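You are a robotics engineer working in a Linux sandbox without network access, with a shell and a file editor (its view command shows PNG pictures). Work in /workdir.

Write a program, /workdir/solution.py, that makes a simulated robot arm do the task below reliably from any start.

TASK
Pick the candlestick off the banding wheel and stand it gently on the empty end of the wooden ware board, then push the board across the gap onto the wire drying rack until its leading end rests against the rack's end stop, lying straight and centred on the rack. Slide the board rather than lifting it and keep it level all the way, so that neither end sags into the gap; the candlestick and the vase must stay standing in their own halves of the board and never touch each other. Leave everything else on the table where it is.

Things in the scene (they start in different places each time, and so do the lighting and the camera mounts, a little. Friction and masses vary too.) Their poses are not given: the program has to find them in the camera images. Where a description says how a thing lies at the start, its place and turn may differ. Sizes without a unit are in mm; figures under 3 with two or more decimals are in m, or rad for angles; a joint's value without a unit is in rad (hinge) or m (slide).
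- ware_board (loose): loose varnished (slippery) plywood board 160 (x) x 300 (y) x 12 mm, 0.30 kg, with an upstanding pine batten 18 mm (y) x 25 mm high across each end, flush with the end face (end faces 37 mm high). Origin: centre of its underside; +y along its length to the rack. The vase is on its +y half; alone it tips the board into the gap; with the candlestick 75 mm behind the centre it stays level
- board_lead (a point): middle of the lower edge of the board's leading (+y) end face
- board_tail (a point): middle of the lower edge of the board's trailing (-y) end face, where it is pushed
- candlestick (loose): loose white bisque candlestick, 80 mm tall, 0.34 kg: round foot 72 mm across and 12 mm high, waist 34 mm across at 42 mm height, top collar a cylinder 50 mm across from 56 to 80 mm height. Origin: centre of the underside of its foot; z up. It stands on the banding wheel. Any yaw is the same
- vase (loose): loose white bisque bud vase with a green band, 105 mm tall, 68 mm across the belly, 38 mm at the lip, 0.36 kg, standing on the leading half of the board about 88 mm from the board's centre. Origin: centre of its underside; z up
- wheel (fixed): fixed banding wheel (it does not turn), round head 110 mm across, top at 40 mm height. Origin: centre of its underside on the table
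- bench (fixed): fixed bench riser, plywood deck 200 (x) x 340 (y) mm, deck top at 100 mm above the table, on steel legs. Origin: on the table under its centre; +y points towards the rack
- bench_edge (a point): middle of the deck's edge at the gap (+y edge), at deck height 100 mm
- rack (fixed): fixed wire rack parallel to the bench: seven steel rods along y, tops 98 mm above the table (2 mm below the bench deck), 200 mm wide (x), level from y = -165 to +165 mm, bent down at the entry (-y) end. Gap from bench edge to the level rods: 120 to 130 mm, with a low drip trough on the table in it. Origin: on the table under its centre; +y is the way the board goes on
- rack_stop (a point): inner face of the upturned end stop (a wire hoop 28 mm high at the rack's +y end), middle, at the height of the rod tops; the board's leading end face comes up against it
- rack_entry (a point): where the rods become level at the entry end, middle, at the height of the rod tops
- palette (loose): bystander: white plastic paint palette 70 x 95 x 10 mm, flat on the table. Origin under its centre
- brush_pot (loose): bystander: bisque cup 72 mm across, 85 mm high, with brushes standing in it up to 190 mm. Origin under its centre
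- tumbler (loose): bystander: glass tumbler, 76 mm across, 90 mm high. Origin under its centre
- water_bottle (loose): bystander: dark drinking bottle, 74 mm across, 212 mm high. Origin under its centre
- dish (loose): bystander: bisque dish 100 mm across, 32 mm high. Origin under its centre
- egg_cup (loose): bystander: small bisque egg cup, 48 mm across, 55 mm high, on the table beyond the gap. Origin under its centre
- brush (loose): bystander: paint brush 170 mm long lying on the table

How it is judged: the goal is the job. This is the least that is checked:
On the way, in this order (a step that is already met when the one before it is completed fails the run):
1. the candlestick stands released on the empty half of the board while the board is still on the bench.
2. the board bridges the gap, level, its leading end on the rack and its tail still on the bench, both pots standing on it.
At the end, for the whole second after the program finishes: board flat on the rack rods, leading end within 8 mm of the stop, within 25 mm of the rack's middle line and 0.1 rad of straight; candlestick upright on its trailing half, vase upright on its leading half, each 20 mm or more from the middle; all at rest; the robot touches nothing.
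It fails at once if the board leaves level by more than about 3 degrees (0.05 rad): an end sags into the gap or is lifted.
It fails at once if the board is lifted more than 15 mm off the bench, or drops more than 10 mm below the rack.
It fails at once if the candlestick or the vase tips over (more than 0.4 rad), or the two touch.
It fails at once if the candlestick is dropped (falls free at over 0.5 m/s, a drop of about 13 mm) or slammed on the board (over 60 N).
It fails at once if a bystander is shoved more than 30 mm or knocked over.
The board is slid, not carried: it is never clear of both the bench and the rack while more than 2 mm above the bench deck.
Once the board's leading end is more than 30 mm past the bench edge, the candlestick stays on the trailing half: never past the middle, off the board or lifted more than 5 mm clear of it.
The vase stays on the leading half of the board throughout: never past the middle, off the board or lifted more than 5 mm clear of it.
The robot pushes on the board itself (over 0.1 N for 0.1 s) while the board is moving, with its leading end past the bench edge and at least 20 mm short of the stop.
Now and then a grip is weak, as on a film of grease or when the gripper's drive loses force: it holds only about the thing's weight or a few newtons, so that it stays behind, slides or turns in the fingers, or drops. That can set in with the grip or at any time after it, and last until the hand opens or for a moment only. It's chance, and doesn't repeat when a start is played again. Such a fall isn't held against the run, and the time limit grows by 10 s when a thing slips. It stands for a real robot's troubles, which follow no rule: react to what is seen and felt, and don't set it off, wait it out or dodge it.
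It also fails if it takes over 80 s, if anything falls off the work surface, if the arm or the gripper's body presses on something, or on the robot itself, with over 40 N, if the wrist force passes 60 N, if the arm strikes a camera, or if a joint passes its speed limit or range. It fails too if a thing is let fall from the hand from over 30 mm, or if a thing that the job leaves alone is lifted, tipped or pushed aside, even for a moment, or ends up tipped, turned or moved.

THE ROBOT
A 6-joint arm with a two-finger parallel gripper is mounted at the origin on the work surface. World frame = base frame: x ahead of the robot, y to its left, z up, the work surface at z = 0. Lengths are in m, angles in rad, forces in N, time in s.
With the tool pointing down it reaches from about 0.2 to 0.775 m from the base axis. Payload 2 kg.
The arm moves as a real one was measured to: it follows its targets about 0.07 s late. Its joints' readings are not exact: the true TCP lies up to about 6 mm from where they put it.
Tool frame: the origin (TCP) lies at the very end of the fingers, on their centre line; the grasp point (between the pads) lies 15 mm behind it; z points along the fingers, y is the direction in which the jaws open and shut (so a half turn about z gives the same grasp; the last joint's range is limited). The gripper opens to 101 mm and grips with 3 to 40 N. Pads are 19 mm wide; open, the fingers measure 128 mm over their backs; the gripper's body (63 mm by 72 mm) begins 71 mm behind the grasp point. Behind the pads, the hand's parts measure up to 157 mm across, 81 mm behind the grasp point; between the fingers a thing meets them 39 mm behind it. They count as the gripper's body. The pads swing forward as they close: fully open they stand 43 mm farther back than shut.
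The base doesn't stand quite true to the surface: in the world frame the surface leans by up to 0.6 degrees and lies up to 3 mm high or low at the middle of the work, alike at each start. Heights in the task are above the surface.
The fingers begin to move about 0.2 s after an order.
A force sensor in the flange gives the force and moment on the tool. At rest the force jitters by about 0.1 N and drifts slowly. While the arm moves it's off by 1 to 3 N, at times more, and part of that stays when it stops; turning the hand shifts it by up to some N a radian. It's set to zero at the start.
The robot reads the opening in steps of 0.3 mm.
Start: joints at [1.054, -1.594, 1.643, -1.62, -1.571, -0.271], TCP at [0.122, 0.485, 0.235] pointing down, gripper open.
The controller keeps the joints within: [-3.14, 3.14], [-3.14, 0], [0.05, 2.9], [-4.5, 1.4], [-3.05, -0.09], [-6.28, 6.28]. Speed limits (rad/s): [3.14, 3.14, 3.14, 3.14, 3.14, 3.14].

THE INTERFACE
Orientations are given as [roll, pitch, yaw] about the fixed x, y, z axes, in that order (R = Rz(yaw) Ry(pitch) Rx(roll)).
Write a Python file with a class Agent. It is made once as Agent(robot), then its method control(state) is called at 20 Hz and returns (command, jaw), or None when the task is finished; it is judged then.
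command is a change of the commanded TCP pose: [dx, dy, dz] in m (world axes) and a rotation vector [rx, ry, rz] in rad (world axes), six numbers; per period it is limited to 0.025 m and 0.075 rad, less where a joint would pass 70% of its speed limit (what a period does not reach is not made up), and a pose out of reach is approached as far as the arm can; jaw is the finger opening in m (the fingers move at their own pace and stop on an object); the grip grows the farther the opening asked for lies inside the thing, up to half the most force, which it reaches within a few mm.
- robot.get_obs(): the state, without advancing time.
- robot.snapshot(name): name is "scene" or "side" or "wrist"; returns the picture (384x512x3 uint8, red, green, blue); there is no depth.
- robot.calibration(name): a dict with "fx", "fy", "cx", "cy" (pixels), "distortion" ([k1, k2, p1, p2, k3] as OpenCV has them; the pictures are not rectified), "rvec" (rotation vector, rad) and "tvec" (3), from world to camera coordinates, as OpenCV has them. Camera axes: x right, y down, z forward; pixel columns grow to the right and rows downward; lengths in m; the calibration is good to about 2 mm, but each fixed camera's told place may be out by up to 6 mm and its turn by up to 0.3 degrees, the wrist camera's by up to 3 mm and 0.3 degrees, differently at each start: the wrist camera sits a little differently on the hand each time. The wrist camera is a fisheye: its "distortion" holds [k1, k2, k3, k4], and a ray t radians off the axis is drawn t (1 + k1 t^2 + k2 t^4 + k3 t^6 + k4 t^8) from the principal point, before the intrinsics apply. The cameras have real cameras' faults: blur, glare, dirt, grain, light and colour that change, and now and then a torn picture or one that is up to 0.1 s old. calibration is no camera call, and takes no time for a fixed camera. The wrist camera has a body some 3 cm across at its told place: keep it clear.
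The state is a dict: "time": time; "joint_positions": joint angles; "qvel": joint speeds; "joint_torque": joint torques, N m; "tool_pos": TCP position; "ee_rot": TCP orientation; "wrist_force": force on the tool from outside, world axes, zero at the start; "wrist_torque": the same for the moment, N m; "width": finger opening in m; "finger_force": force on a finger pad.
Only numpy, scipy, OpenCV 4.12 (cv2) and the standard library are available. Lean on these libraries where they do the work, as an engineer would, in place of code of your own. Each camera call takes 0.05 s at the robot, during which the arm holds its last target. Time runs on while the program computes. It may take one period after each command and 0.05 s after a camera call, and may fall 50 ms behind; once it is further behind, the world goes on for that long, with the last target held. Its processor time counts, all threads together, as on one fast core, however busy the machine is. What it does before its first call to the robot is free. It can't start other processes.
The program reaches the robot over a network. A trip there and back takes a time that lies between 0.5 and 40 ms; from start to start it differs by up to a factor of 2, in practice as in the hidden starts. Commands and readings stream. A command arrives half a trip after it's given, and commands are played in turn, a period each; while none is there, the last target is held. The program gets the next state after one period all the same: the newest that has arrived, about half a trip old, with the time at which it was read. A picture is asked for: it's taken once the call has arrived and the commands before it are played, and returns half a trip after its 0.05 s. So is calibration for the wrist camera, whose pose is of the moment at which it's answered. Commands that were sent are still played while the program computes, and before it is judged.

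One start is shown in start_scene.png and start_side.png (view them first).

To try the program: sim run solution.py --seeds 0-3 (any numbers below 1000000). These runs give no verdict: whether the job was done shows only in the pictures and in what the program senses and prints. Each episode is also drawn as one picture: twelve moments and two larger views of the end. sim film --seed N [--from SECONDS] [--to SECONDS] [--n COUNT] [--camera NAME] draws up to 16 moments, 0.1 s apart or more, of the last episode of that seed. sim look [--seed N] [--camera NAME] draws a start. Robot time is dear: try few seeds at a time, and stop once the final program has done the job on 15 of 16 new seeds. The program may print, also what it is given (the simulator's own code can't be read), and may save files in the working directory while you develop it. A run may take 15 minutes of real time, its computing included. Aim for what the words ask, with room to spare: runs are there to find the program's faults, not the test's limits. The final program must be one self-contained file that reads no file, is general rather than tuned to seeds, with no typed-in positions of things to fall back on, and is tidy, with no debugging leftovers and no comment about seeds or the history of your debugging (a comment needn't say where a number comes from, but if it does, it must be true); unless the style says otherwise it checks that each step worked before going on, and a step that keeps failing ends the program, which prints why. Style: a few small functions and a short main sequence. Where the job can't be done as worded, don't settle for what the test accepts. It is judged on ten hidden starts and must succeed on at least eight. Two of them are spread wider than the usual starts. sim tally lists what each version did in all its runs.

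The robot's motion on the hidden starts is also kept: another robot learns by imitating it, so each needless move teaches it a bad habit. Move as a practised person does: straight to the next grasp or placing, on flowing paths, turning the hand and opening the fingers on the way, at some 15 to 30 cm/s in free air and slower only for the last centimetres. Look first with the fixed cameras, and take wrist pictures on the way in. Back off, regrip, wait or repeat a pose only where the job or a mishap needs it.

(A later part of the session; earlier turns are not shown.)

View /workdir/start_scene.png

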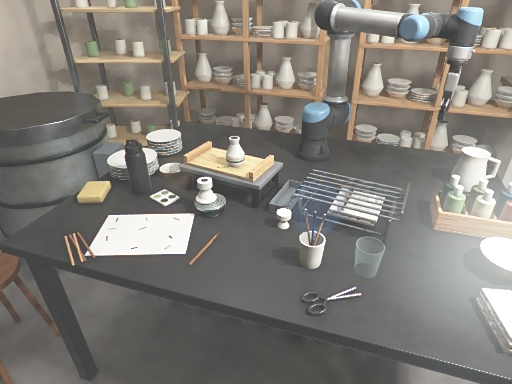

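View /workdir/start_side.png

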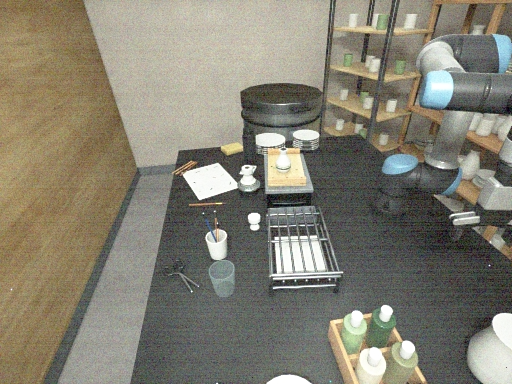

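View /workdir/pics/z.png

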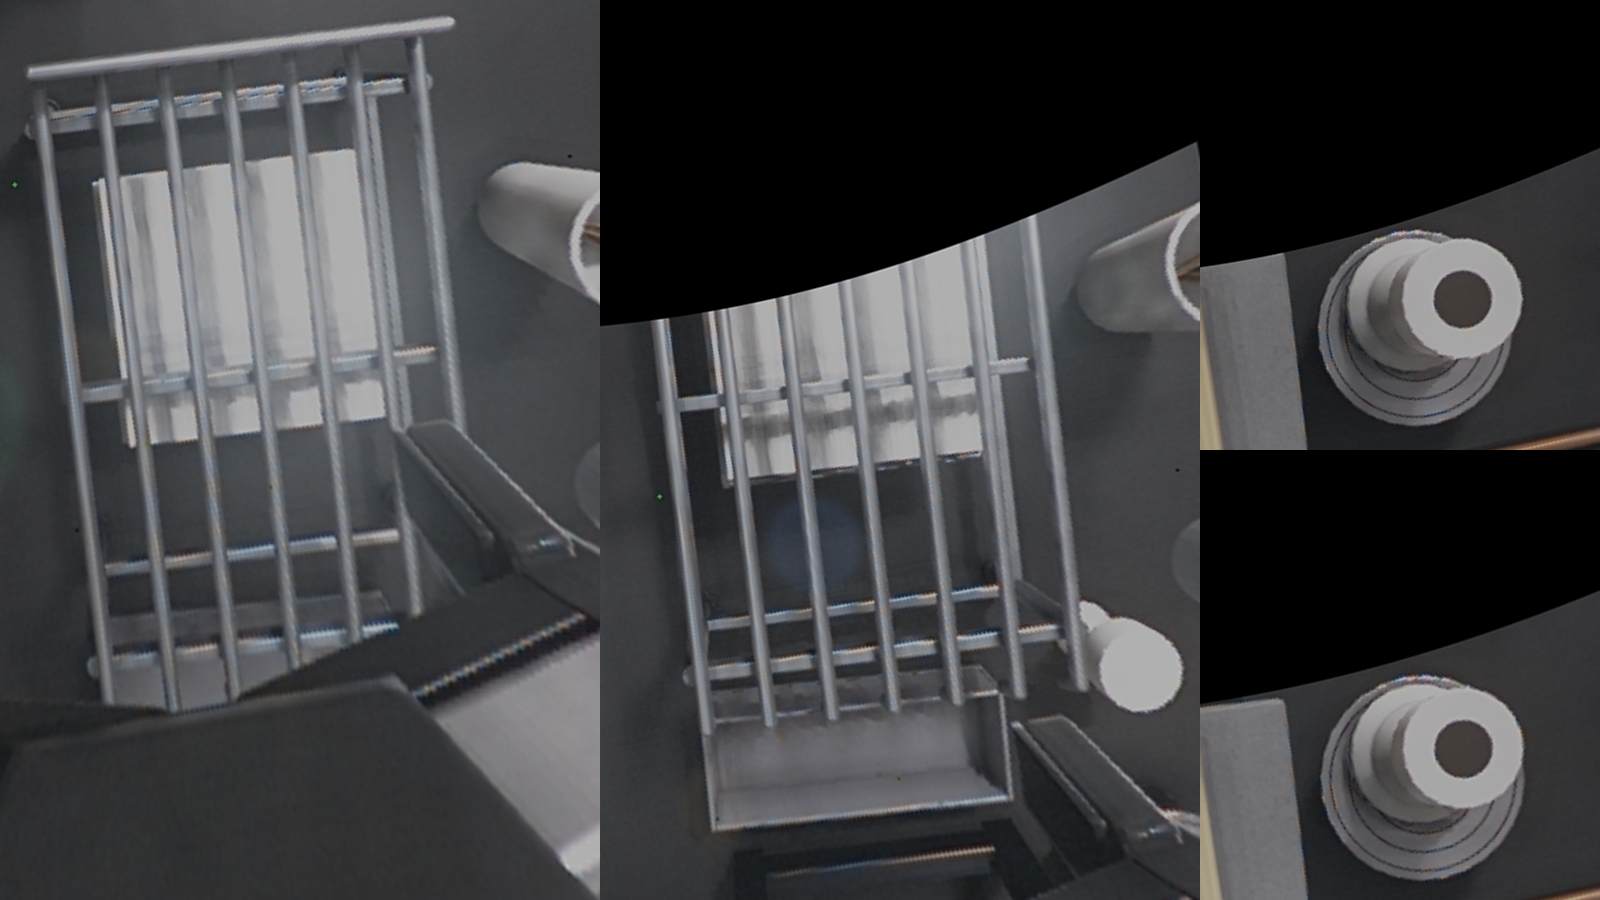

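```bash
cd /workdir; cat > dev/vision.py <<'E'
import itertools

import cv2
import numpy as np
from scipy.interpolate import BPoly
from scipy.ndimage import map_coordinates
from scipy.spatial.transform import Rotation

cv2.setNumThreads(1)

# Sizes of the things (m). A pose is [x, y, z, yaw] of a thing's origin.
WHEEL_TOP, DECK, ROD_TOP = 0.040, 0.100, 0.098
BOARD_HALF, BOARD_THICK, RACK_STOP = 0.150, 0.012, 0.165
STICK_HEIGHT, COLLAR, SOCKET = 0.080, 0.050, 0.024
ROD_X = np.arange(-3, 4) * 0.032


def box(x, y, z):
    return np.array(list(itertools.product(x, y, z)))


def lathe(*rings):
    a = np.linspace(0, 2 * np.pi, 32, endpoint=False)
    return np.vstack([np.c_[r * np.cos(a), r * np.sin(a), z + 0 * a] for r, z in rings])


# A model is a list of outlines: (convex parts, picture layer, +1 if lighter inside else -1).
BOARD = [([box((-.08, .08), (-.15, .15), (0, .012)), box((-.08, .08), (-.15, -.132), (0, .037)),
           box((-.08, .08), (.132, .15), (0, .037))], "wood", 1)]
RACK = [([box((x - .003, x + .003), (-.165, .165), (-.007, -.001)) for x in ROD_X]
         + [box((-.1, .1), (.166, .172), (.022, .028))]
         + [box((-.1, .1), (y - .003, y + .003), (-.015, -.009)) for y in (-.14, 0, .14)], "grey", 1)]
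STICK = [([lathe((.036, 0), (.036, .012), (.017, .042)),
           lathe((.017, .042), (.025, .056), (.025, .08))], "grey", 1),
         ([lathe((COLLAR / 2, STICK_HEIGHT))], "grey", 1),
         ([lathe((SOCKET / 2, STICK_HEIGHT))], "grey", -1)]


def turn(yaw):
    c, s = np.cos(yaw), np.sin(yaw)
    return np.array([[c, -s, 0], [s, c, 0], [0, 0, 1]])


def to_world(pose, local):
    return np.asarray(local) @ turn(pose[3]).T + pose[:3]


def to_local(pose, point):
    return (np.asarray(point) - pose[:3]) @ turn(pose[3])


class View:
    """A picture, as 'grey' and 'wood' layers, with the camera that took it."""

    def __init__(self, image, cal):
        self.cal = cal
        self.rot = Rotation.from_rotvec(cal["rvec"]).as_matrix()
        rgb = cv2.GaussianBlur(image.astype(np.float32), (0, 0), 0.7)
        table = np.median(rgb[100::4, 100:-100:4], axis=(0, 1)) + 1
        rgb /= np.percentile(rgb[100::4, 100:-100:4], 97)
        red, green, blue = cv2.split(rgb)
        self.layers = {"grey": (red + green + blue) / 3,
                       "wood": np.clip(3 * (red - blue * table[0] / table[2]), 0, 1)}

    def project(self, points):
        c = self.cal
        p = points @ self.rot.T + c["tvec"]
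        x, y = p[..., 0] / p[..., 2], p[..., 1] / p[..., 2]
        r2 = x * x + y * y + 1e-12
        if len(c["distortion"]) == 4:
            t = np.arctan(np.sqrt(r2))
            gain = t * np.polyval([*c["distortion"][::-1], 1], t * t) / np.sqrt(r2)
        else:
            gain = np.polyval([*c["distortion"][[4, 1, 0]], 1], r2)
        return np.stack([c["fx"] * gain * x + c["cx"], c["fy"] * gain * y + c["cy"]], -1)

    def sample(self, layer, uv):
        return cv2.remap(self.layers[layer], uv.astype(np.float32), None, cv2.INTER_LINEAR,
                         borderMode=cv2.BORDER_REPLICATE)


def grid(pose, half_x, half_y, step):
    """Points of a level grid about a pose, indexed [x, y]."""
    xs, ys = (step * np.arange(-round(h / step), round(h / step) + 1) for h in (half_x, half_y))
    x, y = np.meshgrid(xs, ys, indexing="ij")
    return to_world(pose, np.dstack([x, y, 0 * x]))


def plan_view(view, layer, points):
    return view.sample(layer, view.project(points))


def scan(plan, points, template, yaws):
    """Pose at which a template, turned by one of the yaws, best matches a plan view."""
    size = template.shape[0]
    best = (-np.inf,)
    for yaw in yaws:
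        spin = cv2.getRotationMatrix2D((size // 2, size // 2), np.degrees(yaw), 1)
        match = cv2.filter2D(plan, -1, cv2.warpAffine(template, spin, (size, size)),
                             borderType=cv2.BORDER_CONSTANT)
        _, score, _, (j, i) = cv2.minMaxLoc(match)
        best = max(best, (score, *points[i, j], yaw))
    return np.array(best[1:])


def outline(view, parts):
    """Points on the outline of a union of convex parts, and its outward normals in the picture."""
    solid = np.zeros(view.layers["grey"].shape, np.uint8)
    points, normals = [], []
    for part in parts:
        uv = view.project(part)
        hull = cv2.convexHull(uv.astype(np.float32), returnPoints=False).ravel()
        cv2.fillConvexPoly(solid, np.round(uv[hull] * 16).astype(np.int32), 1, shift=4)
        hull = np.append(hull, hull[0])
        sides = np.diff(uv[hull], axis=0)
        lengths = np.linalg.norm(sides, axis=1) + 1e-9
        ends = np.append(0, np.cumsum(lengths))
        at = np.arange(0.5, ends[-1], 2.5)
        points.append(np.stack([np.interp(at, ends, c) for c in part[hull].T], 1))
        normals.append((sides[:, ::-1] * (1, -1) / lengths[:, None])[np.searchsorted(ends, at) - 1])
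    points, normals = np.vstack(points), np.vstack(normals)
    u, v = (view.project(points) + 1.5 * normals).T
    free = map_coordinates(solid, [v, u], order=0, cval=1) == 0
    return points[free], normals[free]


def fit(view, model, pose, spread):
    """Shift a pose by up to spread so that the model's outline lies on the picture's edges.

    Returns the pose and its support: 1 if all of the outline lies on strong edges, 0 if none."""
    reach = np.linspace(-32, 32, 257)
    edges, motion = [], []
    for parts, layer, sign in model:
        points, normals = outline(view, [to_world(pose, part) for part in parts])
        if not len(points):
            return pose, 0.0
        uv = view.project(points)
        across = view.sample(layer, uv[:, None] + reach[:, None] * normals[:, None])
        step = sign * (np.roll(across, 3, 1) - np.roll(across, -3, 1)).clip(-1, 1)
        edges.append(step.clip(0) / (step.clip(0) + 0.15))
        moves = [*np.eye(3), np.cross((0, 0, 1), points - pose[:3])]
        motion.append([((view.project(points + 1e-4 * m) - uv) * normals).sum(1) / 1e-4 for m in moves])
    edges, motion = np.vstack(edges), np.hstack(motion).astype(np.float32)
    rows = np.arange(len(edges)) * len(reach)
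    trials = np.array(list(itertools.product(*[np.linspace(-s, s, 7) if s else [0] for s in spread])))
    shift = np.zeros(4)
    for scale in 0.4 ** np.arange(4):
        coarseness = np.abs(motion.T @ np.diag(spread)).mean(0).max() * scale / 3
        blurred = cv2.GaussianBlur(edges, (0, 1), 2 * coarseness + 0.1).ravel()
        shifts = (shift + scale * trials).astype(np.float32)
        columns = (shifts @ motion * 4 + 128.5).clip(3, 253).astype(np.int32)
        support = blurred[rows + columns].mean(1)
        shift = shifts[support.argmax()]
    return pose + shift, float(support.max())


def locate(views, model, guess, spread):
    """Fit a model in each view; each counts most across its own line of sight."""
    poses, supports = zip(*[fit(view, model, guess, spread) for view in views])
    sights = [(v.project(guess[:3] + 1e-3 * np.eye(3)[:2]) - v.project(guess[:3])).T for v in views]
    xy = np.linalg.lstsq(np.vstack(sights), np.hstack([s @ p[:2] for s, p in zip(sights, poses)]))[0]
    locate.last = poses, supports
    return np.r_[xy, np.mean(poses, 0)[2:]], min(supports)


def workspace(z, step):
    """A level grid over what the arm can reach ahead of it."""
    return grid(np.array([0.5, 0, z, 0]), 0.35, 0.65, step)


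def find_board(views):
    step = 0.006
    points = workspace(DECK + BOARD_THICK, step)
    plan = np.minimum(*[plan_view(view, "wood", points) for view in views])
    x, y = np.abs(grid(np.zeros(4), 0.22, 0.22, step)[..., :2].transpose(2, 0, 1))
    template = 1.5 * ((x < 0.08) & (y < BOARD_HALF)) - 0.5 * ((x < 0.11) & (y < BOARD_HALF + 0.03))
    guess = scan(plan, points, template, np.arange(-0.7, 0.71, 0.07))
    guess[2] = DECK
    guess, _ = locate(views, BOARD, guess, (0.025, 0.035, 0, 0.12))
    return locate(views, BOARD, guess, (0.008, 0.008, 0, 0.03))


def find_rack(views, board):
    """Look for the seven rods ahead of the board."""
    step = 0.004
    ahead = np.r_[to_world(board, (0, 0.465, ROD_TOP - 0.004 - DECK)), board[3]]
    points = grid(ahead, 0.26, 0.24, step)
    plan = 0
    for view in views:
        grey = plan_view(view, "grey", points)
        plan += np.tanh(10 * (grey - cv2.blur(grey, (1, 9)))).clip(0)
    x, y = grid(np.zeros(4), 0.2, 0.2, step)[..., :2].transpose(2, 0, 1)
    rods = np.cos(2 * np.pi * x / 0.032) * (np.abs(x) < 0.112) * (np.abs(y) < RACK_STOP)
    guess = scan(plan, points, rods, np.arange(-0.3, 0.31, 0.025)) + (0, 0, 0.004, board[3])
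    find_rack.g=guess
    guess, _ = locate(views, RACK, guess, (0.01, 0.03, 0, 0.03))
    return locate(views, RACK, guess, (0.008, 0.012, 0, 0.02))


def find_stick(views, base):
    """Look for a white ring about a dark socket, for a candlestick that stands at height base."""
    step = 0.004
    points = workspace(base + STICK_HEIGHT, step)
    r = np.linalg.norm(grid(np.zeros(4), 0.024, 0.024, step), axis=2)
    ring, socket = (r > 0.014) & (r < 0.023), r < 0.009
    template = ring / ring.sum() - socket / socket.sum()
    match = np.min([cv2.dilate(cv2.filter2D(plan_view(view, "grey", points), -1, template),
                               np.ones((5, 5))) for view in views], 0)
    match = cv2.blur(match, (5, 5))
    found = []
    for _ in range(3):
        j, i = cv2.minMaxLoc(match)[3]
        cv2.circle(match, (j, i), 10, 0, -1)
        found.append(locate(views, STICK, np.r_[points[i, j, :2], base, 0], (0.016, 0.016, 0, 0)))
    find_stick.f=found
    best = max(found, key=lambda f: f[1])[0]
    return locate(views, STICK, best, (0.01, 0.01, 0, 0))
E
cat > dev/tv.py <<'E'
import os; os.environ['OPENBLAS_NUM_THREADS']='1'
import pickle,glob,time,sys
sys.path.insert(0,'dev')
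from vision import *
np.set_printoptions(precision=4,suppress=True,linewidth=200)
D=[pickle.load(open(f,'rb')) for f in sorted(glob.glob('data/p*.pkl'))]
def draw(im,view,items,k=3):
    o=cv2.resize(im[:,:,::-1],None,fx=k,fy=k,interpolation=cv2.INTER_CUBIC)
    for model,pose in items:
        for parts,l,s in model:
            p,n=outline(view,[to_world(pose,q) for q in parts])
            for u in view.project(p): cv2.circle(o,tuple(np.round((u+.5)*k-.5).astype(int)),1,(0,0,255),-1)
    return o
if __name__=='__main__':
  out=[]
  for d in D:
    t=time.process_time()
    V=[View(d[c][0],d[c+'_cal']) for c in('scene','side')];t0=time.process_time()
    b,sb=find_board(V);lb=locate.last;t1=time.process_time()
    r,sr=find_rack(V,b);lr=locate.last;t2=time.process_time()
    c,sc=find_stick(V,.04);lc=locate.last;t3=time.process_time()
    print('T',np.diff([t,t0,t1,t2,t3]).round(2),'b',b,'in rack',to_local(r,b[:3])[:2],round(b[3]-r[3],3),'stick',to_local(b,c[:3])[:2],round(np.hypot(*c[:2]),3),np.round([f[1] for f in find_stick.f],2))
    print('   ',*[f'{(l[0][0]-l[0][1])[[0,1,3]]} {np.round(l[1],2)}' for l in(lb,lr,lc)], to_local(r,find_rack.g[:3])[:2])
    out.append(np.hstack([draw(d['scene'][0],V[0],[(BOARD,lb[0][0]),(RACK,lr[0][0]),(STICK,lc[0][0])])[390:790,420:1320],draw(d['side'][0],V[1],[(BOARD,lb[0][1]),(RACK,lr[0][1]),(STICK,lc[0][1])])[440:900,600:1140][np.r_[0:200,260:460]]]))
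  k=int(sys.argv[1]) if len(sys.argv)>1 else 0
  cv2.imwrite('pics/z.png',np.vstack(out[k:k+4]))
E
python dev/tv.py
```

View /workdir/pics/z.png

```text
T [0.01 0.07 0.11 0.04] b [ 0.4652 -0.257   0.1    -0.2136] in rack [-0.0342 -0.4113] 0.02 stick [0.0867 0.4324] 0.658 [0.2  0.14 0.12]
    [-0.0127 -0.0107  0.0087] [0.6  0.68] [-0.0039  0.0095 -0.0381] [0.29 0.19] [-0.0082  0.0004  0.    ] [0.25 0.2 ] [-0.0031  0.0264]
T [0.01 0.07 0.12 0.05] b [ 0.528  -0.1752  0.1     0.1603] in rack [-0.0017 -0.4497] -0.006 stick [0.1894 0.0516] 0.713 [0.46 0.17 0.12]
    [0.012  0.0033 0.0088] [0.59 0.67] [0.0065 0.0003 0.0054] [0.5  0.43] [ 0.0127 -0.0042  0.    ] [0.59 0.48] [0.0011 0.0033]
T [0.01 0.06 0.13 0.04] b [ 0.4467 -0.1663  0.1    -0.1327] in rack [-0.0037 -0.4502] 0.093 stick [0.1677 0.0792] 0.633 [0.55 0.21 0.19]
    [-0.0038 -0.0044  0.0101] [0.55 0.65] [ 0.0006 -0.0083 -0.0543] [0.31 0.25] [ 0.0011 -0.0017  0.    ] [0.58 0.55] [0.0024 0.0013]
T [0.01 0.07 0.1  0.03] b [ 0.6908 -0.4842  0.1     0.7834] in rack [-0.3572 -0.4068] -0.213 stick [0.5341 1.0626] 0.72 [0.12 0.14 0.12]
    [-0.0006  0.025  -0.0552] [0.16 0.12] [0.0098 0.0176 0.0101] [0.12 0.12] [ 0.0101 -0.0097  0.    ] [0.21 0.14] [-0.0426 -0.0113]
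T [0.01 0.05 0.07 0.03] b [ 0.4136 -0.2578  0.1    -0.1645] in rack [-0.005 -0.453] -0.022 stick [0.1802 0.1467] 0.632 [0.53 0.1  0.2 ]
    [-0.0127 -0.0105  0.0046] [0.55 0.7 ] [-0.014   0.0029  0.0076] [0.39 0.32] [-0.0049 -0.0103  0.    ] [0.55 0.58] [-0.0112 -0.0077]
T [0.   0.05 0.08 0.03] b [ 0.5108 -0.2885  0.1     0.0774] in rack [-0.0851 -0.458 ] -0.093 stick [0.1861 0.1429] 0.698 [0.41 0.18 0.23]
    [ 0.0056  0.0035 -0.0027] [0.5 0.7] [-0.0041  0.0018  0.002 ] [0.31 0.22] [0.0056 0.0109 0.    ] [0.56 0.43] [-0.0017  0.0053]
T [0.01 0.05 0.08 0.03] b [ 0.4472 -0.2557  0.1     0.0002] in rack [-0.0272 -0.4497] 0.028 stick [-0.1079  0.8721] 0.703 [0.18 0.21 0.23]
    [ 0.0052 -0.0085  0.0143] [0.61 0.59] [-0.0017 -0.0013  0.0359] [0.42 0.34] [0.0035 0.0009 0.    ] [0.23 0.26] [ 0.0001 -0.0037]
T [0.01 0.06 0.1  0.03] b [ 0.462  -0.231   0.1    -0.0908] in rack [ 0.0288 -0.4597] 0.091 stick [0.17   0.0327] 0.669 [0.42 0.14 0.15]
    [-0.012  -0.001   0.0038] [0.62 0.6 ] [-0.001  -0.0018 -0.0419] [0.31 0.24] [-0.0009  0.0021  0.    ] [0.58 0.41] [0.0022 0.0088]
T [0.01 0.06 0.1  0.04] b [ 0.5449 -0.2087  0.1     0.1316] in rack [-0.0153 -0.451 ] 0.117 stick [0.1858 0.1216] 0.716 [0.5  0.18 0.  ]
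    [-0.0054 -0.0131  0.0011] [0.55 0.68] [ 0.0007 -0.0072 -0.0487] [0.33 0.24] [-0.0018 -0.0158  0.    ] [0.56 0.49] [ 0.0017 -0.013 ]
T [0.01 0.05 0.09 0.03] b [ 0.4395 -0.2458  0.1     0.0894] in rack [-0.067  -0.4372] -0.097 stick [0.1139 0.5604] 0.597 [0.15 0.14 0.14]
    [0.0139 0.0093 0.0101] [0.34 0.62] [-0.0144 -0.0266  0.0013] [0.28 0.23] [0.0025 0.0227 0.    ] [0.27 0.14] [0.0132 0.0142]
T [0.01 0.06 0.08 0.04] b [ 0.4943 -0.2443  0.1    -0.0624] in rack [-0.055 -0.363] -0.007 stick [0.1808 0.1141] 0.696 [0.44 0.18 0.14]
    [0.0017 0.0009 0.0138] [0.51 0.69] [-0.0018 -0.0141  0.0055] [0.32 0.16] [ 0.0069 -0.0063  0.    ] [0.56 0.44] [-0.0004  0.0177]
T [0.01 0.05 0.09 0.04] b [ 0.4605 -0.242   0.1    -0.1181] in rack [-0.009 -0.456] -0.007 stick [0.1778 0.155 ] 0.664 [0.47 0.16 0.17]
    [ 0.0067  0.0048 -0.0049] [0.56 0.69] [ 0.0078  0.0019 -0.0014] [0.46 0.34] [0.0068 0.0094 0.    ] [0.53 0.48] [0.006  0.0009]
T [0.01 0.06 0.1  0.03] b [ 0.4263 -0.2845  0.1    -0.1276] in rack [ 0.0102 -0.467 ] 0.121 stick [0.1832 0.0372] 0.67 [0.11 0.12 0.56]
    [-0.0071 -0.0049  0.0105] [0.57 0.69] [-0.0015 -0.0038 -0.0525] [0.34 0.24] [-0.0035  0.0005  0.    ] [0.57 0.57] [0.0017 0.0004]
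T [0.01 0.06 0.1  0.04] b [ 0.4511 -0.1858  0.1    -0.0916] in rack [-0.008  -0.4631] -0.01 stick [0.1889 0.1398] 0.655 [0.54 0.2  0.22]
    [0.0015 0.0054 0.0042] [0.59 0.7 ] [0.0003 0.0064 0.0016] [0.45 0.38] [ 0.0031 -0.0018  0.    ] [0.55 0.57] [ 0.0004 -0.0022]
```

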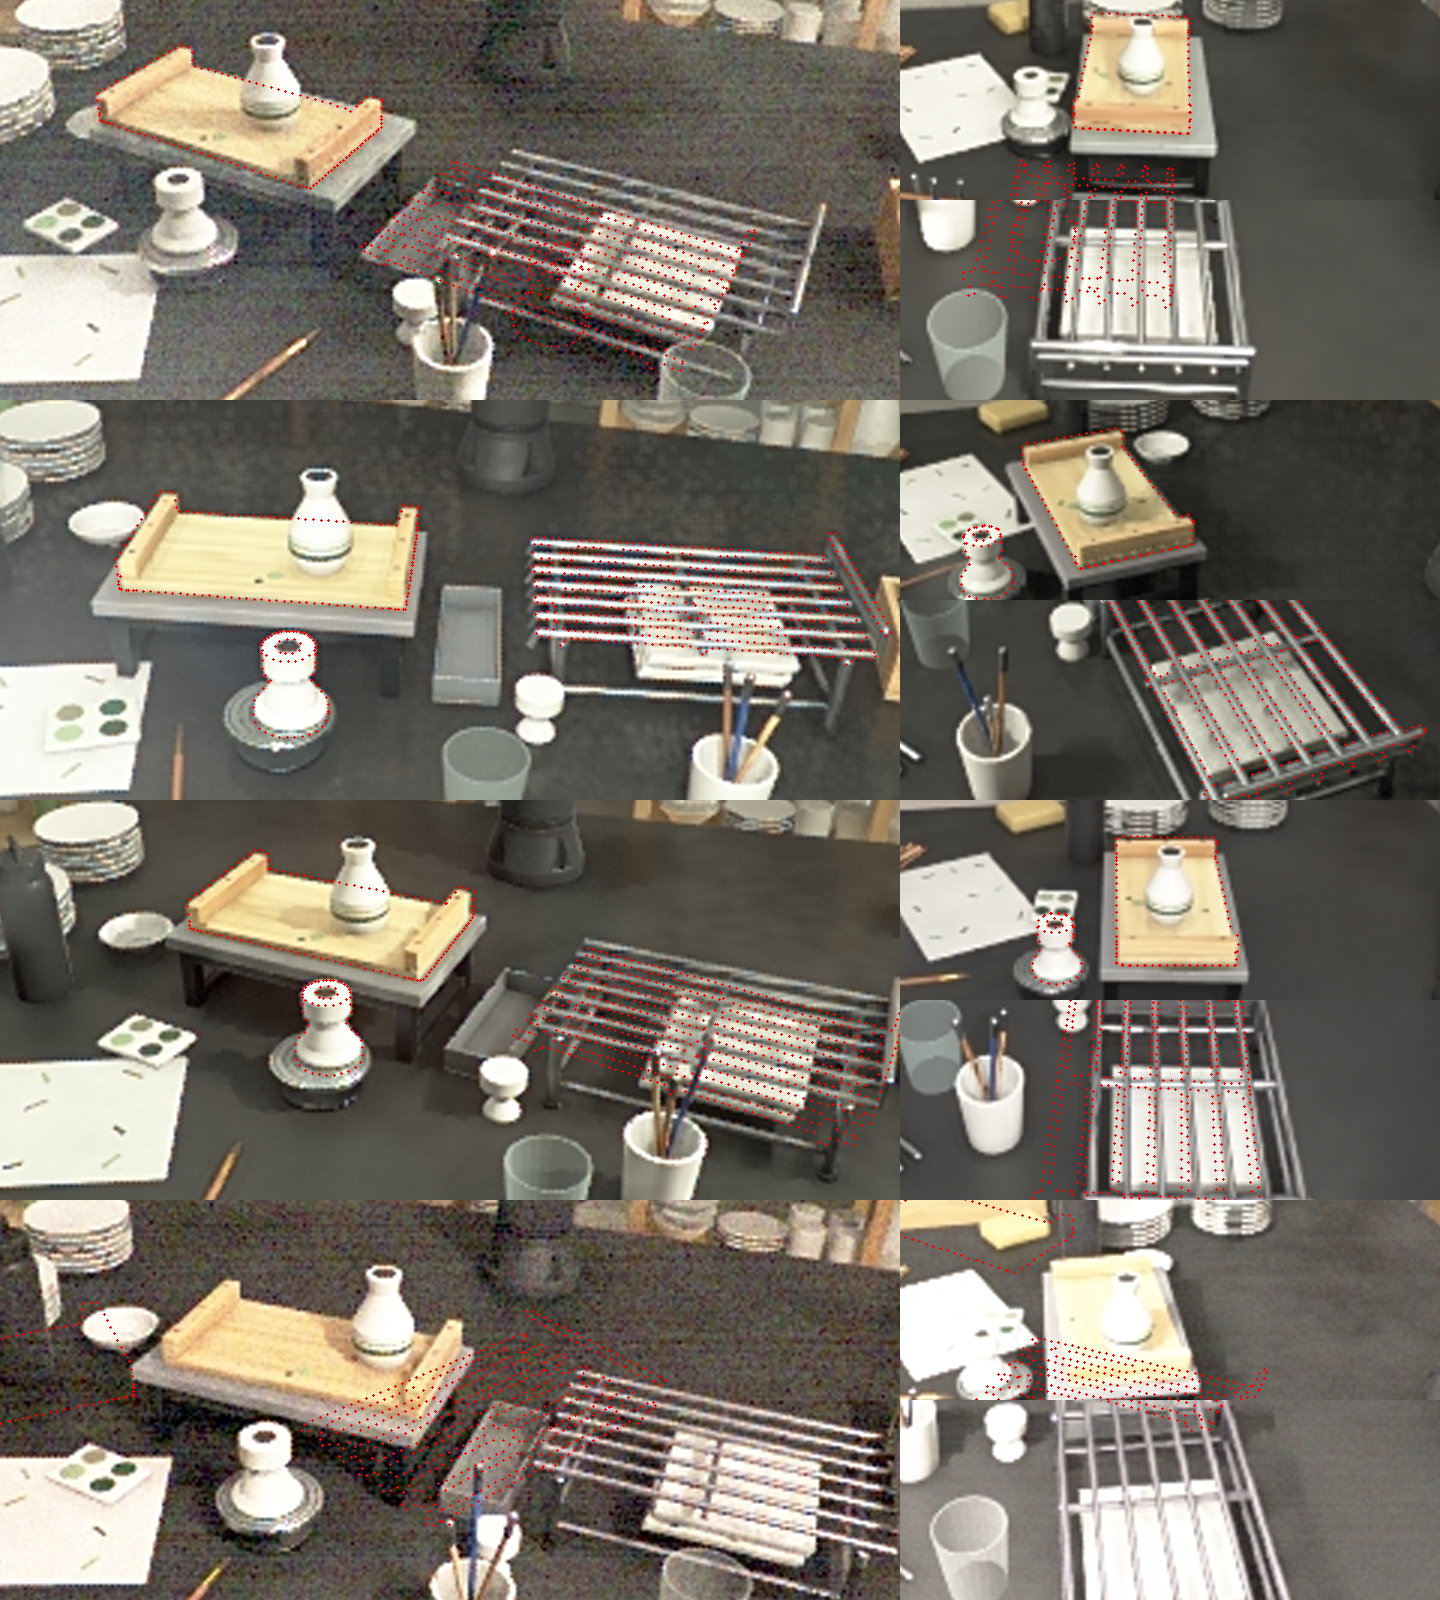

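```bash
cd /workdir; python - <<'E'
s=open('dev/vision.py').read()
a=s.index('class View'); b=s.index('    def project')
s=s[:a]+'''class View:
    """A picture, as 'grey' and 'wood' layers, with the camera that took it."""

    def __init__(self, image, cal):
        self.cal = cal
        self.rot = Rotation.from_rotvec(cal["rvec"]).as_matrix()
        rgb = cv2.GaussianBlur(image.astype(np.float32), (0, 0), 0.7) + 1
        middle = rgb[100::3, 100:-100:3].reshape(-1, 3)
        light = middle[middle[:, 2] >= np.percentile(middle[:, 2], 90)]
        red, green, blue = cv2.split(rgb / np.median(light[:, 1]))
        tint = float(np.median(light[:, 0] / light[:, 2]))
        self.layers = {"grey": (red + green + blue) / 3, "wood": np.clip(2.5 * (red - tint * blue), 0, 1)}

'''+s[b:]
a=s.index('def fit(')
s=s[:a]+'''def fit(views, model, pose, spread, counts=(7, 7, 7, 7)):
    """Shift a pose by about spread at most, so that the model's outline lies on the pictures' edges.

    Returns the pose and its support: near 1 if all of the outline lies on strong edges."""
    reach = np.arange(-128, 129) / 4
    edges, motion = [], []
    for view, (parts, layer, sign) in itertools.product(views, model):
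        points, normals = outline(view, [to_world(pose, part) for part in parts])
        if not len(points):
            return pose, 0.0
        uv = view.project(points)
        across = view.sample(layer, uv[:, None] + reach[:, None] * normals[:, None])
        step = (sign * (np.roll(across, 3, 1) - np.roll(across, -3, 1))).clip(0)
        edges.append(step / (step + 0.15))
        moves = [*np.eye(3), np.cross((0, 0, 1), points - pose[:3])]
        motion.append([((view.project(points + 1e-4 * m) - uv) * normals).sum(1) / 1e-4 for m in moves])
    edges, motion = np.vstack(edges), np.hstack(motion).astype(np.float32)
    rows = np.arange(len(edges)) * len(reach) + 128
    shift, spread = np.zeros(4), np.array(spread)
    for _ in range(4):
        trials = itertools.product(*[np.linspace(-s, s, n if s else 1) for s, n in zip(spread, counts)])
        shifts = (shift + list(trials)).astype(np.float32)
        pitch = 2 * spread / (np.array(counts) - 1)
        blurred = cv2.GaussianBlur(edges, (0, 1), 2 * (np.abs(motion).mean(1) * pitch).max() + 0.1)
        columns = np.rint(4 * shifts @ motion).clip(-125, 125).astype(np.int32)
        support = blurred.ravel()[rows + columns].mean(1)
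        shift, spread, counts = shifts[support.argmax()], pitch, (5, 5, 5, 5)
    return pose + shift, float(support.max())


def locate(views, model, guess, spread):
    """Fit a model in each view; each counts most across its own line of sight."""
    poses, supports = zip(*[fit([view], model, guess, spread) for view in views])
    sights = [(v.project(guess[:3] + 1e-3 * np.eye(3)[:2]) - v.project(guess[:3])).T for v in views]
    xy = np.linalg.lstsq(np.vstack(sights), np.hstack([s @ p[:2] for s, p in zip(sights, poses)]))[0]
    locate.last = poses, supports
    return np.r_[xy, np.mean(poses, 0)[2:]], min(supports)


def workspace(z, step):
    """A level grid over what the arm can reach ahead of it."""
    return grid(np.array([0.5, 0, z, 0]), 0.35, 0.65, step)


def find_board(views):
    step = 0.006
    points = workspace(DECK + BOARD_THICK, step)
    plan = np.minimum(*[plan_view(view, "wood", points) for view in views])
    x, y = np.abs(grid(np.zeros(4), 0.22, 0.22, step)[..., :2].transpose(2, 0, 1))
    template = 1.5 * ((x < 0.08) & (y < BOARD_HALF)) - 0.5 * ((x < 0.11) & (y < BOARD_HALF + 0.03))
    guess = scan(plan, points, template, np.arange(-0.7, 0.71, 0.07))
    guess[2] = DECK
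    guess, _ = locate(views, BOARD, guess, (0.025, 0.035, 0, 0.12))
    return locate(views, BOARD, guess, (0.015, 0.015, 0, 0.03))


def align(views, board):
    """Move each camera's told place so that all of them see the board at the same pose."""
    for view in views:
        seen, _ = fit([view], BOARD, board, (0.015, 0.015, 0, 0.03))
        view.cal["tvec"] = view.cal["tvec"] + view.rot @ (seen - board)[:3]


def find_rack(views, board):
    """The bench is under the board, and the rack is parallel to it beyond the gap."""
    bench, _ = fit(views, BENCH, board, (0.04, 0.04, 0, 0.2), (11, 11, 1, 11))
    bench, sb = fit(views, BENCH, bench, (0.01, 0.01, 0, 0.04))
    guess = np.r_[to_world(bench, (0, 0.46, ROD_TOP - DECK)), bench[3]]
    guess, sj = fit(views, RACK, guess, (0.06, 0.015, 0, 0.02), (31, 5, 1, 3))
    find_rack.g=bench,sb,sj
    return locate(views, RACK, guess, (0.006, 0.008, 0, 0.015))


def find_stick(views, base):
    """Look for a white ring about a dark socket, for a candlestick that stands at height base."""
    step = 0.004
    points = workspace(base + STICK_HEIGHT, step)
    ring = np.abs(np.linalg.norm(grid(np.zeros(4), 0.02, 0.02, step), axis=2) - 0.018) < step / 2
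    plans = [plan_view(view, "grey", points) for view in views]
    contrasts = [cv2.erode(plan, ring.astype(np.uint8)) - cv2.blur(plan, (3, 3)) for plan in plans]
    match = cv2.blur(sum(cv2.dilate(c.clip(0), np.ones((5, 5))) ** 0.5 for c in contrasts), (3, 3))
    found = []
    for _ in range(5):
        j, i = cv2.minMaxLoc(match)[3]
        cv2.circle(match, (j, i), 8, 0, -1)
        found.append(fit(views, STICK, np.r_[points[i, j, :2], base, 0], (0.012, 0.012, 0, 0)))
    find_stick.f=found
    return locate(views, STICK, max(found, key=lambda f: f[1])[0], (0.008, 0.008, 0, 0))
'''
s=s.replace('RACK = [','BENCH = [([box((-.1, .1), (-.17, .17), (-.015, 0))], "grey", 1)]\nRACK = [',1)
open('dev/vision.py','w').write(s)
s=open('dev/tv.py').read()
s=s.replace("lb=locate.last;","lb=locate.last;align(V,b);").replace("to_local(r,find_rack.g[:3])[:2])","'bench',to_local(find_rack.g[0],r[:3])[:2],np.array([r[3]-find_rack.g[0][3],*find_rack.g[1:]]))").replace("(BOARD,lb[0][0])","(BOARD,b),(BENCH,find_rack.g[0])").replace("(BOARD,lb[0][1])","(BOARD,b),(BENCH,find_rack.g[0])")
open('dev/tv.py','w').write(s)
E
python dev/tv.py
```

View /workdir/pics/z.png

```text
/workdir/dev/vision.py:150: RuntimeWarning: invalid value encountered in divide
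  pitch = 2 * spread / (np.array(counts) - 1)
Traceback (most recent call last):
  File "/workdir/dev/tv.py", line 20, in <module>
    r,sr=find_rack(V,b);lr=locate.last;t2=time.process_time()
         ~~~~~~~~~^^^^^
  File "/workdir/dev/vision.py", line 193, in find_rack
    bench, _ = fit(views, BENCH, board, (0.04, 0.04, 0, 0.2), (11, 11, 1, 11))
               ~~~^^^^^^^^^^^^^^^^^^^^^^^^^^^^^^^^^^^^^^^^^^^^^^^^^^^^^^^^^^^^
  File "/workdir/dev/vision.py", line 151, in fit
    blurred = cv2.GaussianBlur(edges, (0, 1), 2 * (np.abs(motion).mean(1) * pitch).max() + 0.1)
cv2.error: OpenCV(4.12.0) /io/opencv/modules/imgproc/src/smooth.dispatch.cpp:293: error: (-215:Assertion failed) ksize.width > 0 && ksize.width % 2 == 1 && ksize.height > 0 && ksize.height % 2 == 1 in function 'createGaussianKernels'
```

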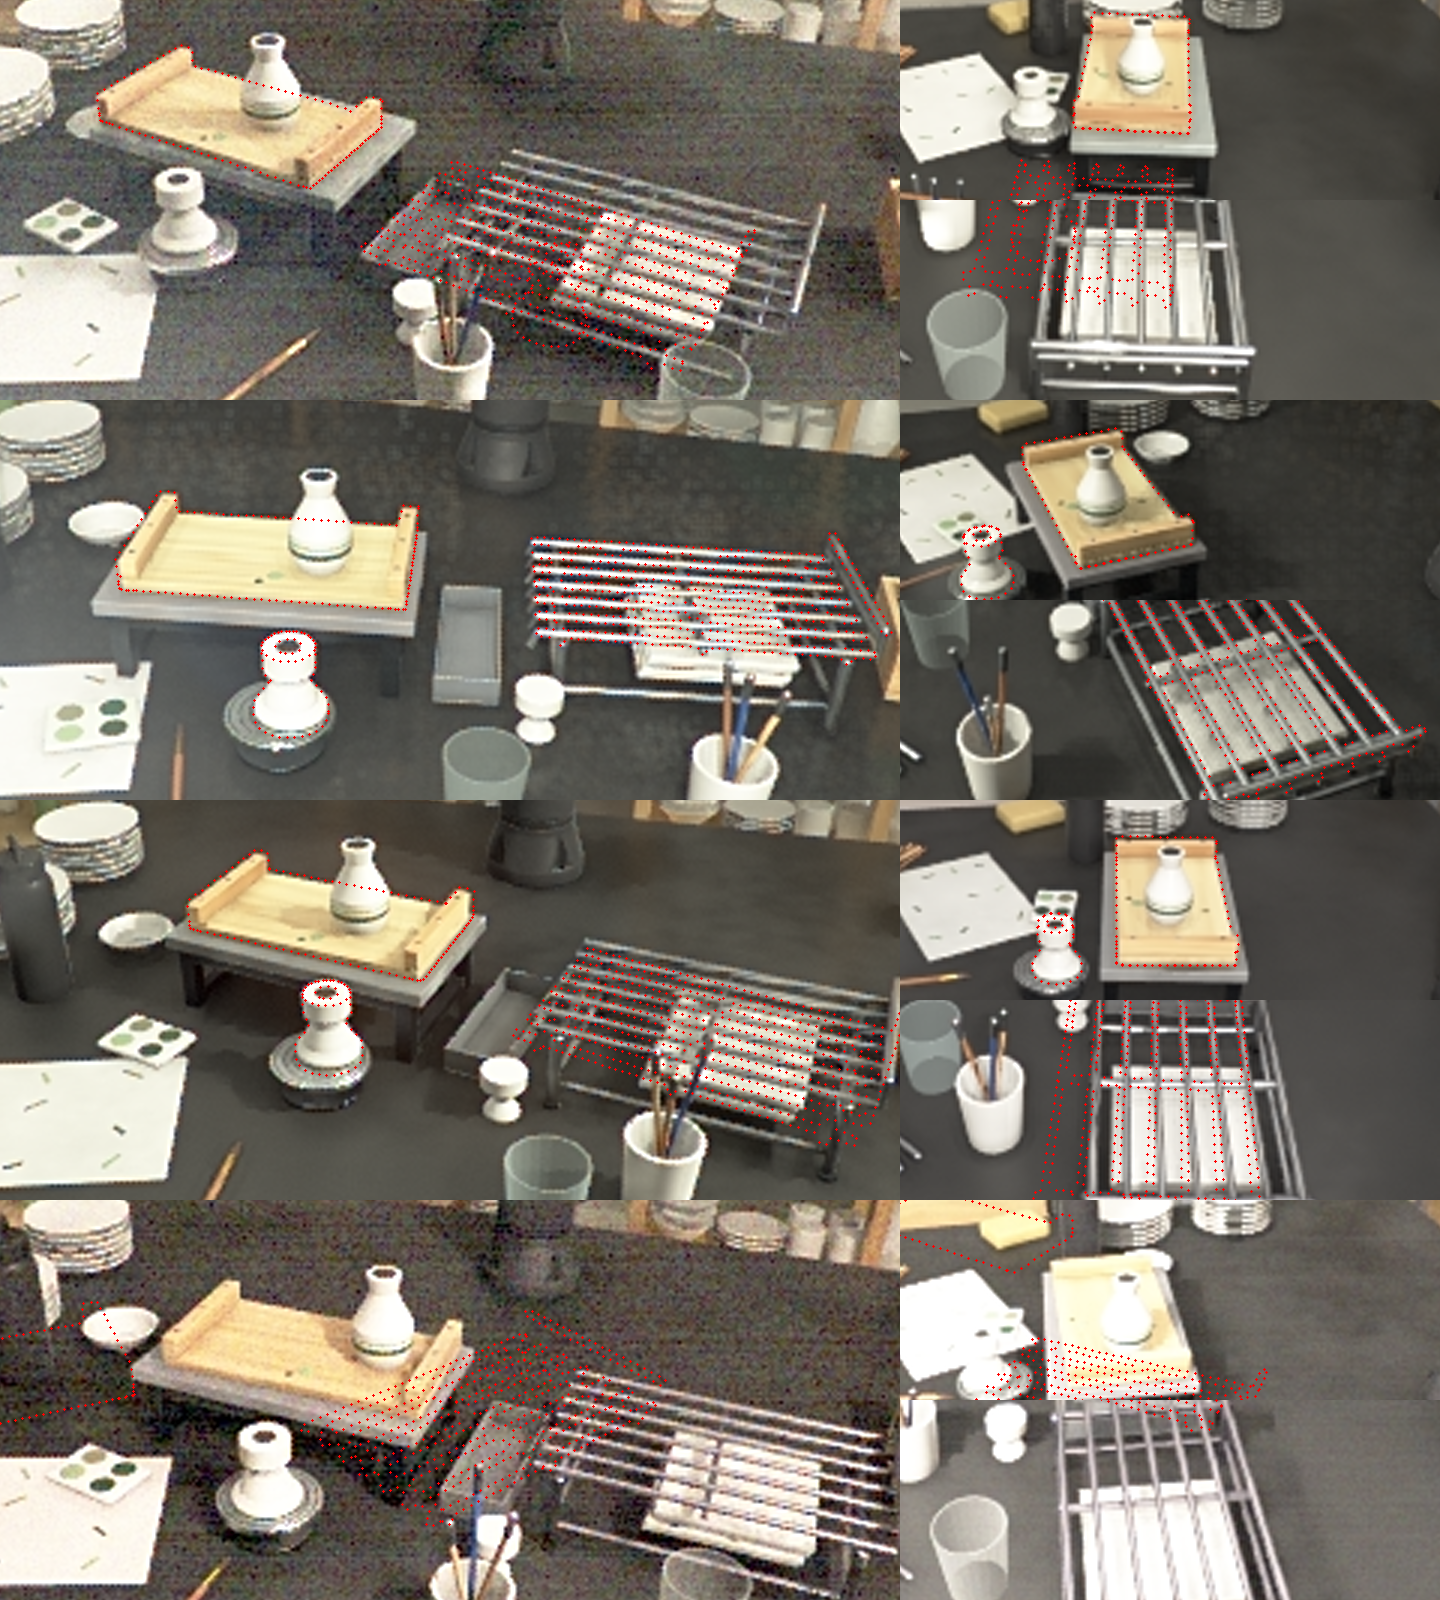

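```bash
cd /workdir; sed -i 's/(11, 11, 1, 11)/(11, 11, 11, 11)/; s/(31, 5, 1, 3)/(31, 5, 3, 3)/' dev/vision.py; python dev/tv.py
```

View /workdir/pics/z.png

```text
T [0.01 0.05 0.04 0.03] b [ 0.4654 -0.2572  0.1    -0.2137] in rack [ 0.0044 -0.4742] -0.049 stick [0.157  0.0354] 0.677 [0.49 0.18 0.15 0.24 0.2 ]
    [-0.0137 -0.0106 -0.0075] [0.58 0.66] [-0.0018  0.0127  0.0144] [0.37 0.35] [ 0.0077 -0.0063  0.    ] [0.56 0.48] bench [0.0077 0.4614] [-0.0109  0.4239  0.3311]
T [0.01 0.05 0.05 0.04] b [ 0.5275 -0.1752  0.1     0.1606] in rack [-0.0023 -0.4469] -0.004 stick [0.1884 0.0508] 0.712 [0.54 0.19 0.32 0.19 0.19]
    [0.0119 0.     0.0187] [0.56 0.65] [-0.0055 -0.0003  0.0062] [0.51 0.44] [-0.001 -0.005  0.   ] [0.6 0.5] bench [-0.0026  0.452 ] [-0.0013  0.496   0.425 ]
T [0.01 0.04 0.03 0.02] b [ 0.4471 -0.1661  0.1    -0.1281] in rack [-0.0038 -0.4517] 0.01 stick [0.1663 0.0778] 0.632 [0.56 0.21 0.16 0.24 0.17]
    [-0.0044 -0.0056  0.0062] [0.53 0.66] [-0.0042 -0.0017  0.0125] [0.38 0.35] [0.0033 0.0033 0.    ] [0.58 0.56] bench [0.0041 0.461 ] [-0.01    0.4409  0.339 ]
T [0.01 0.04 0.03 0.02] b [ 0.7375 -0.5376  0.1     0.0737] in rack [ 0.0054 -0.5058] 0.092 stick [-0.0153  0.3952] 0.708 [0.36 0.15 0.18 0.11 0.22]
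    [ 0.0244 -0.0244  0.0575] [0.18 0.09] [-0.0083 -0.0107 -0.0075] [0.12 0.12] [ 0.     -0.0143  0.    ] [0.54 0.27] bench [-0.0622  0.4617] [0.065  0.1158 0.1106]
T [0.01 0.04 0.03 0.02] b [ 0.4148 -0.2558  0.1    -0.1594] in rack [-0.0041 -0.4401] -0.017 stick [0.1821 0.1442] 0.634 [0.55 0.25 0.19 0.22 0.23]
    [-0.0137 -0.0131  0.0088] [0.55 0.73] [-0.003   0.0023  0.0112] [0.36 0.34] [0.0067 0.005  0.    ] [0.57 0.6 ] bench [0.0023 0.4471] [-0.0031  0.4472  0.3312]
T [0.01 0.04 0.03 0.02] b [ 0.5118 -0.2868  0.1     0.0806] in rack [ 0.0001 -0.4538] 0.045 stick [0.1862 0.1408] 0.699 [0.49 0.19 0.12 0.24 0.26]
    [0.0081 0.0056 0.0087] [0.53 0.71] [-0.0043 -0.002   0.0231] [0.37 0.28] [-0.003   0.0063  0.    ] [0.57 0.44] bench [-0.0025  0.4568] [-0.0066  0.4601  0.3149]
T [0.01 0.04 0.03 0.02] b [ 0.4481 -0.2553  0.1    -0.0019] in rack [-0.0306 -0.4466] 0.018 stick [ 0.2036 -0.0003] 0.7 [0.51 0.19 0.26 0.18 0.23]
    [ 0.005  -0.0075  0.0112] [0.59 0.59] [-0.0065  0.006   0.0156] [0.44 0.32] [0.0053 0.003  0.    ] [0.59 0.43] bench [0.0232 0.4599] [0.0016 0.4051 0.3157]
T [0.01 0.05 0.04 0.02] b [ 0.4622 -0.2301  0.1    -0.0862] in rack [-0.0039 -0.4637] 0.007 stick [0.1713 0.0308] 0.671 [0.46 0.21 0.21 0.16 0.22]
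    [-0.0119 -0.0037  0.005 ] [0.6  0.59] [-0.0003  0.0083  0.0062] [0.35 0.34] [0.0103 0.0077 0.    ] [0.59 0.42] bench [-0.0064  0.4619] [-0.      0.4168  0.3319]
T [0.01 0.05 0.04 0.03] b [ 0.545  -0.2105  0.1     0.1475] in rack [-0.0192 -0.4496] 0.036 stick [0.1873 0.12  ] 0.716 [0.56 0.14 0.12 0.1  0.21]
    [-0.0031 -0.0181  0.015 ] [0.56 0.66] [-0.0055  0.0093  0.0044] [0.45 0.3 ] [ 0.0017 -0.0007  0.    ] [0.57 0.52] bench [0.0038 0.4579] [0.0041 0.4277 0.3628]
T [0.01 0.05 0.03 0.02] b [ 0.4411 -0.2429  0.1     0.0844] in rack [-0.0163 -0.4632] -0.022 stick [0.1861 0.0323] 0.654 [0.53 0.13 0.16 0.19 0.29]
    [ 0.0125  0.0106 -0.0012] [0.38 0.65] [ 0.003  -0.005   0.0094] [0.36 0.39] [0.0037 0.002  0.    ] [0.56 0.51] bench [-0.0012  0.4538] [0.0072 0.4488 0.3634]
T [0.01 0.04 0.03 0.02] b [ 0.4954 -0.2445  0.1    -0.0712] in rack [-0.0003 -0.4454] 0.044 stick [0.1788 0.1154] 0.697 [0.51 0.14 0.12 0.23 0.27]
    [ 0.0031 -0.0025  0.0075] [0.52 0.71] [ 0.0017  0.0037 -0.005 ] [0.37 0.31] [ 0.0047 -0.0007  0.    ] [0.57 0.45] bench [0.001 0.453] [-0.0037  0.4192  0.3278]
T [0.01 0.04 0.03 0.02] b [ 0.461  -0.2425  0.1    -0.1169] in rack [-0.009  -0.4557] -0.005 stick [0.1769 0.155 ] 0.664 [0.51 0.16 0.19 0.23 0.27]
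    [ 0.0087  0.005  -0.0087] [0.57 0.67] [-0.001  -0.0043 -0.0006] [0.47 0.35] [-0.0003  0.0043  0.    ] [0.53 0.51] bench [-0.0043  0.449 ] [0.0003 0.4798 0.3979]
T [0.01 0.04 0.03 0.02] b [ 0.4265 -0.282   0.1    -0.1294] in rack [ 0.0091 -0.4678] 0.034 stick [0.184  0.0347] 0.671 [0.58 0.27 0.22 0.26 0.22]
    [-0.0075 -0.0037  0.0037] [0.57 0.67] [-0.0015  0.0063  0.0019] [0.42 0.34] [0.0023 0.004  0.    ] [0.59 0.58] bench [-0.0037  0.4611] [-0.0072  0.4713  0.3716]
T [0.01 0.04 0.03 0.02] b [ 0.4515 -0.1854  0.1    -0.0937] in rack [-0.0074 -0.4633] -0.012 stick [0.1882 0.14  ] 0.655 [0.53 0.17 0.24 0.13 0.3 ]
    [ 0.0031  0.0062 -0.0025] [0.58 0.69] [-0.0015 -0.0013  0.0075] [0.44 0.4 ] [ 0.0013 -0.0087  0.    ] [0.55 0.59] bench [-0.0085  0.4609] [0.005  0.4732 0.4145]
```

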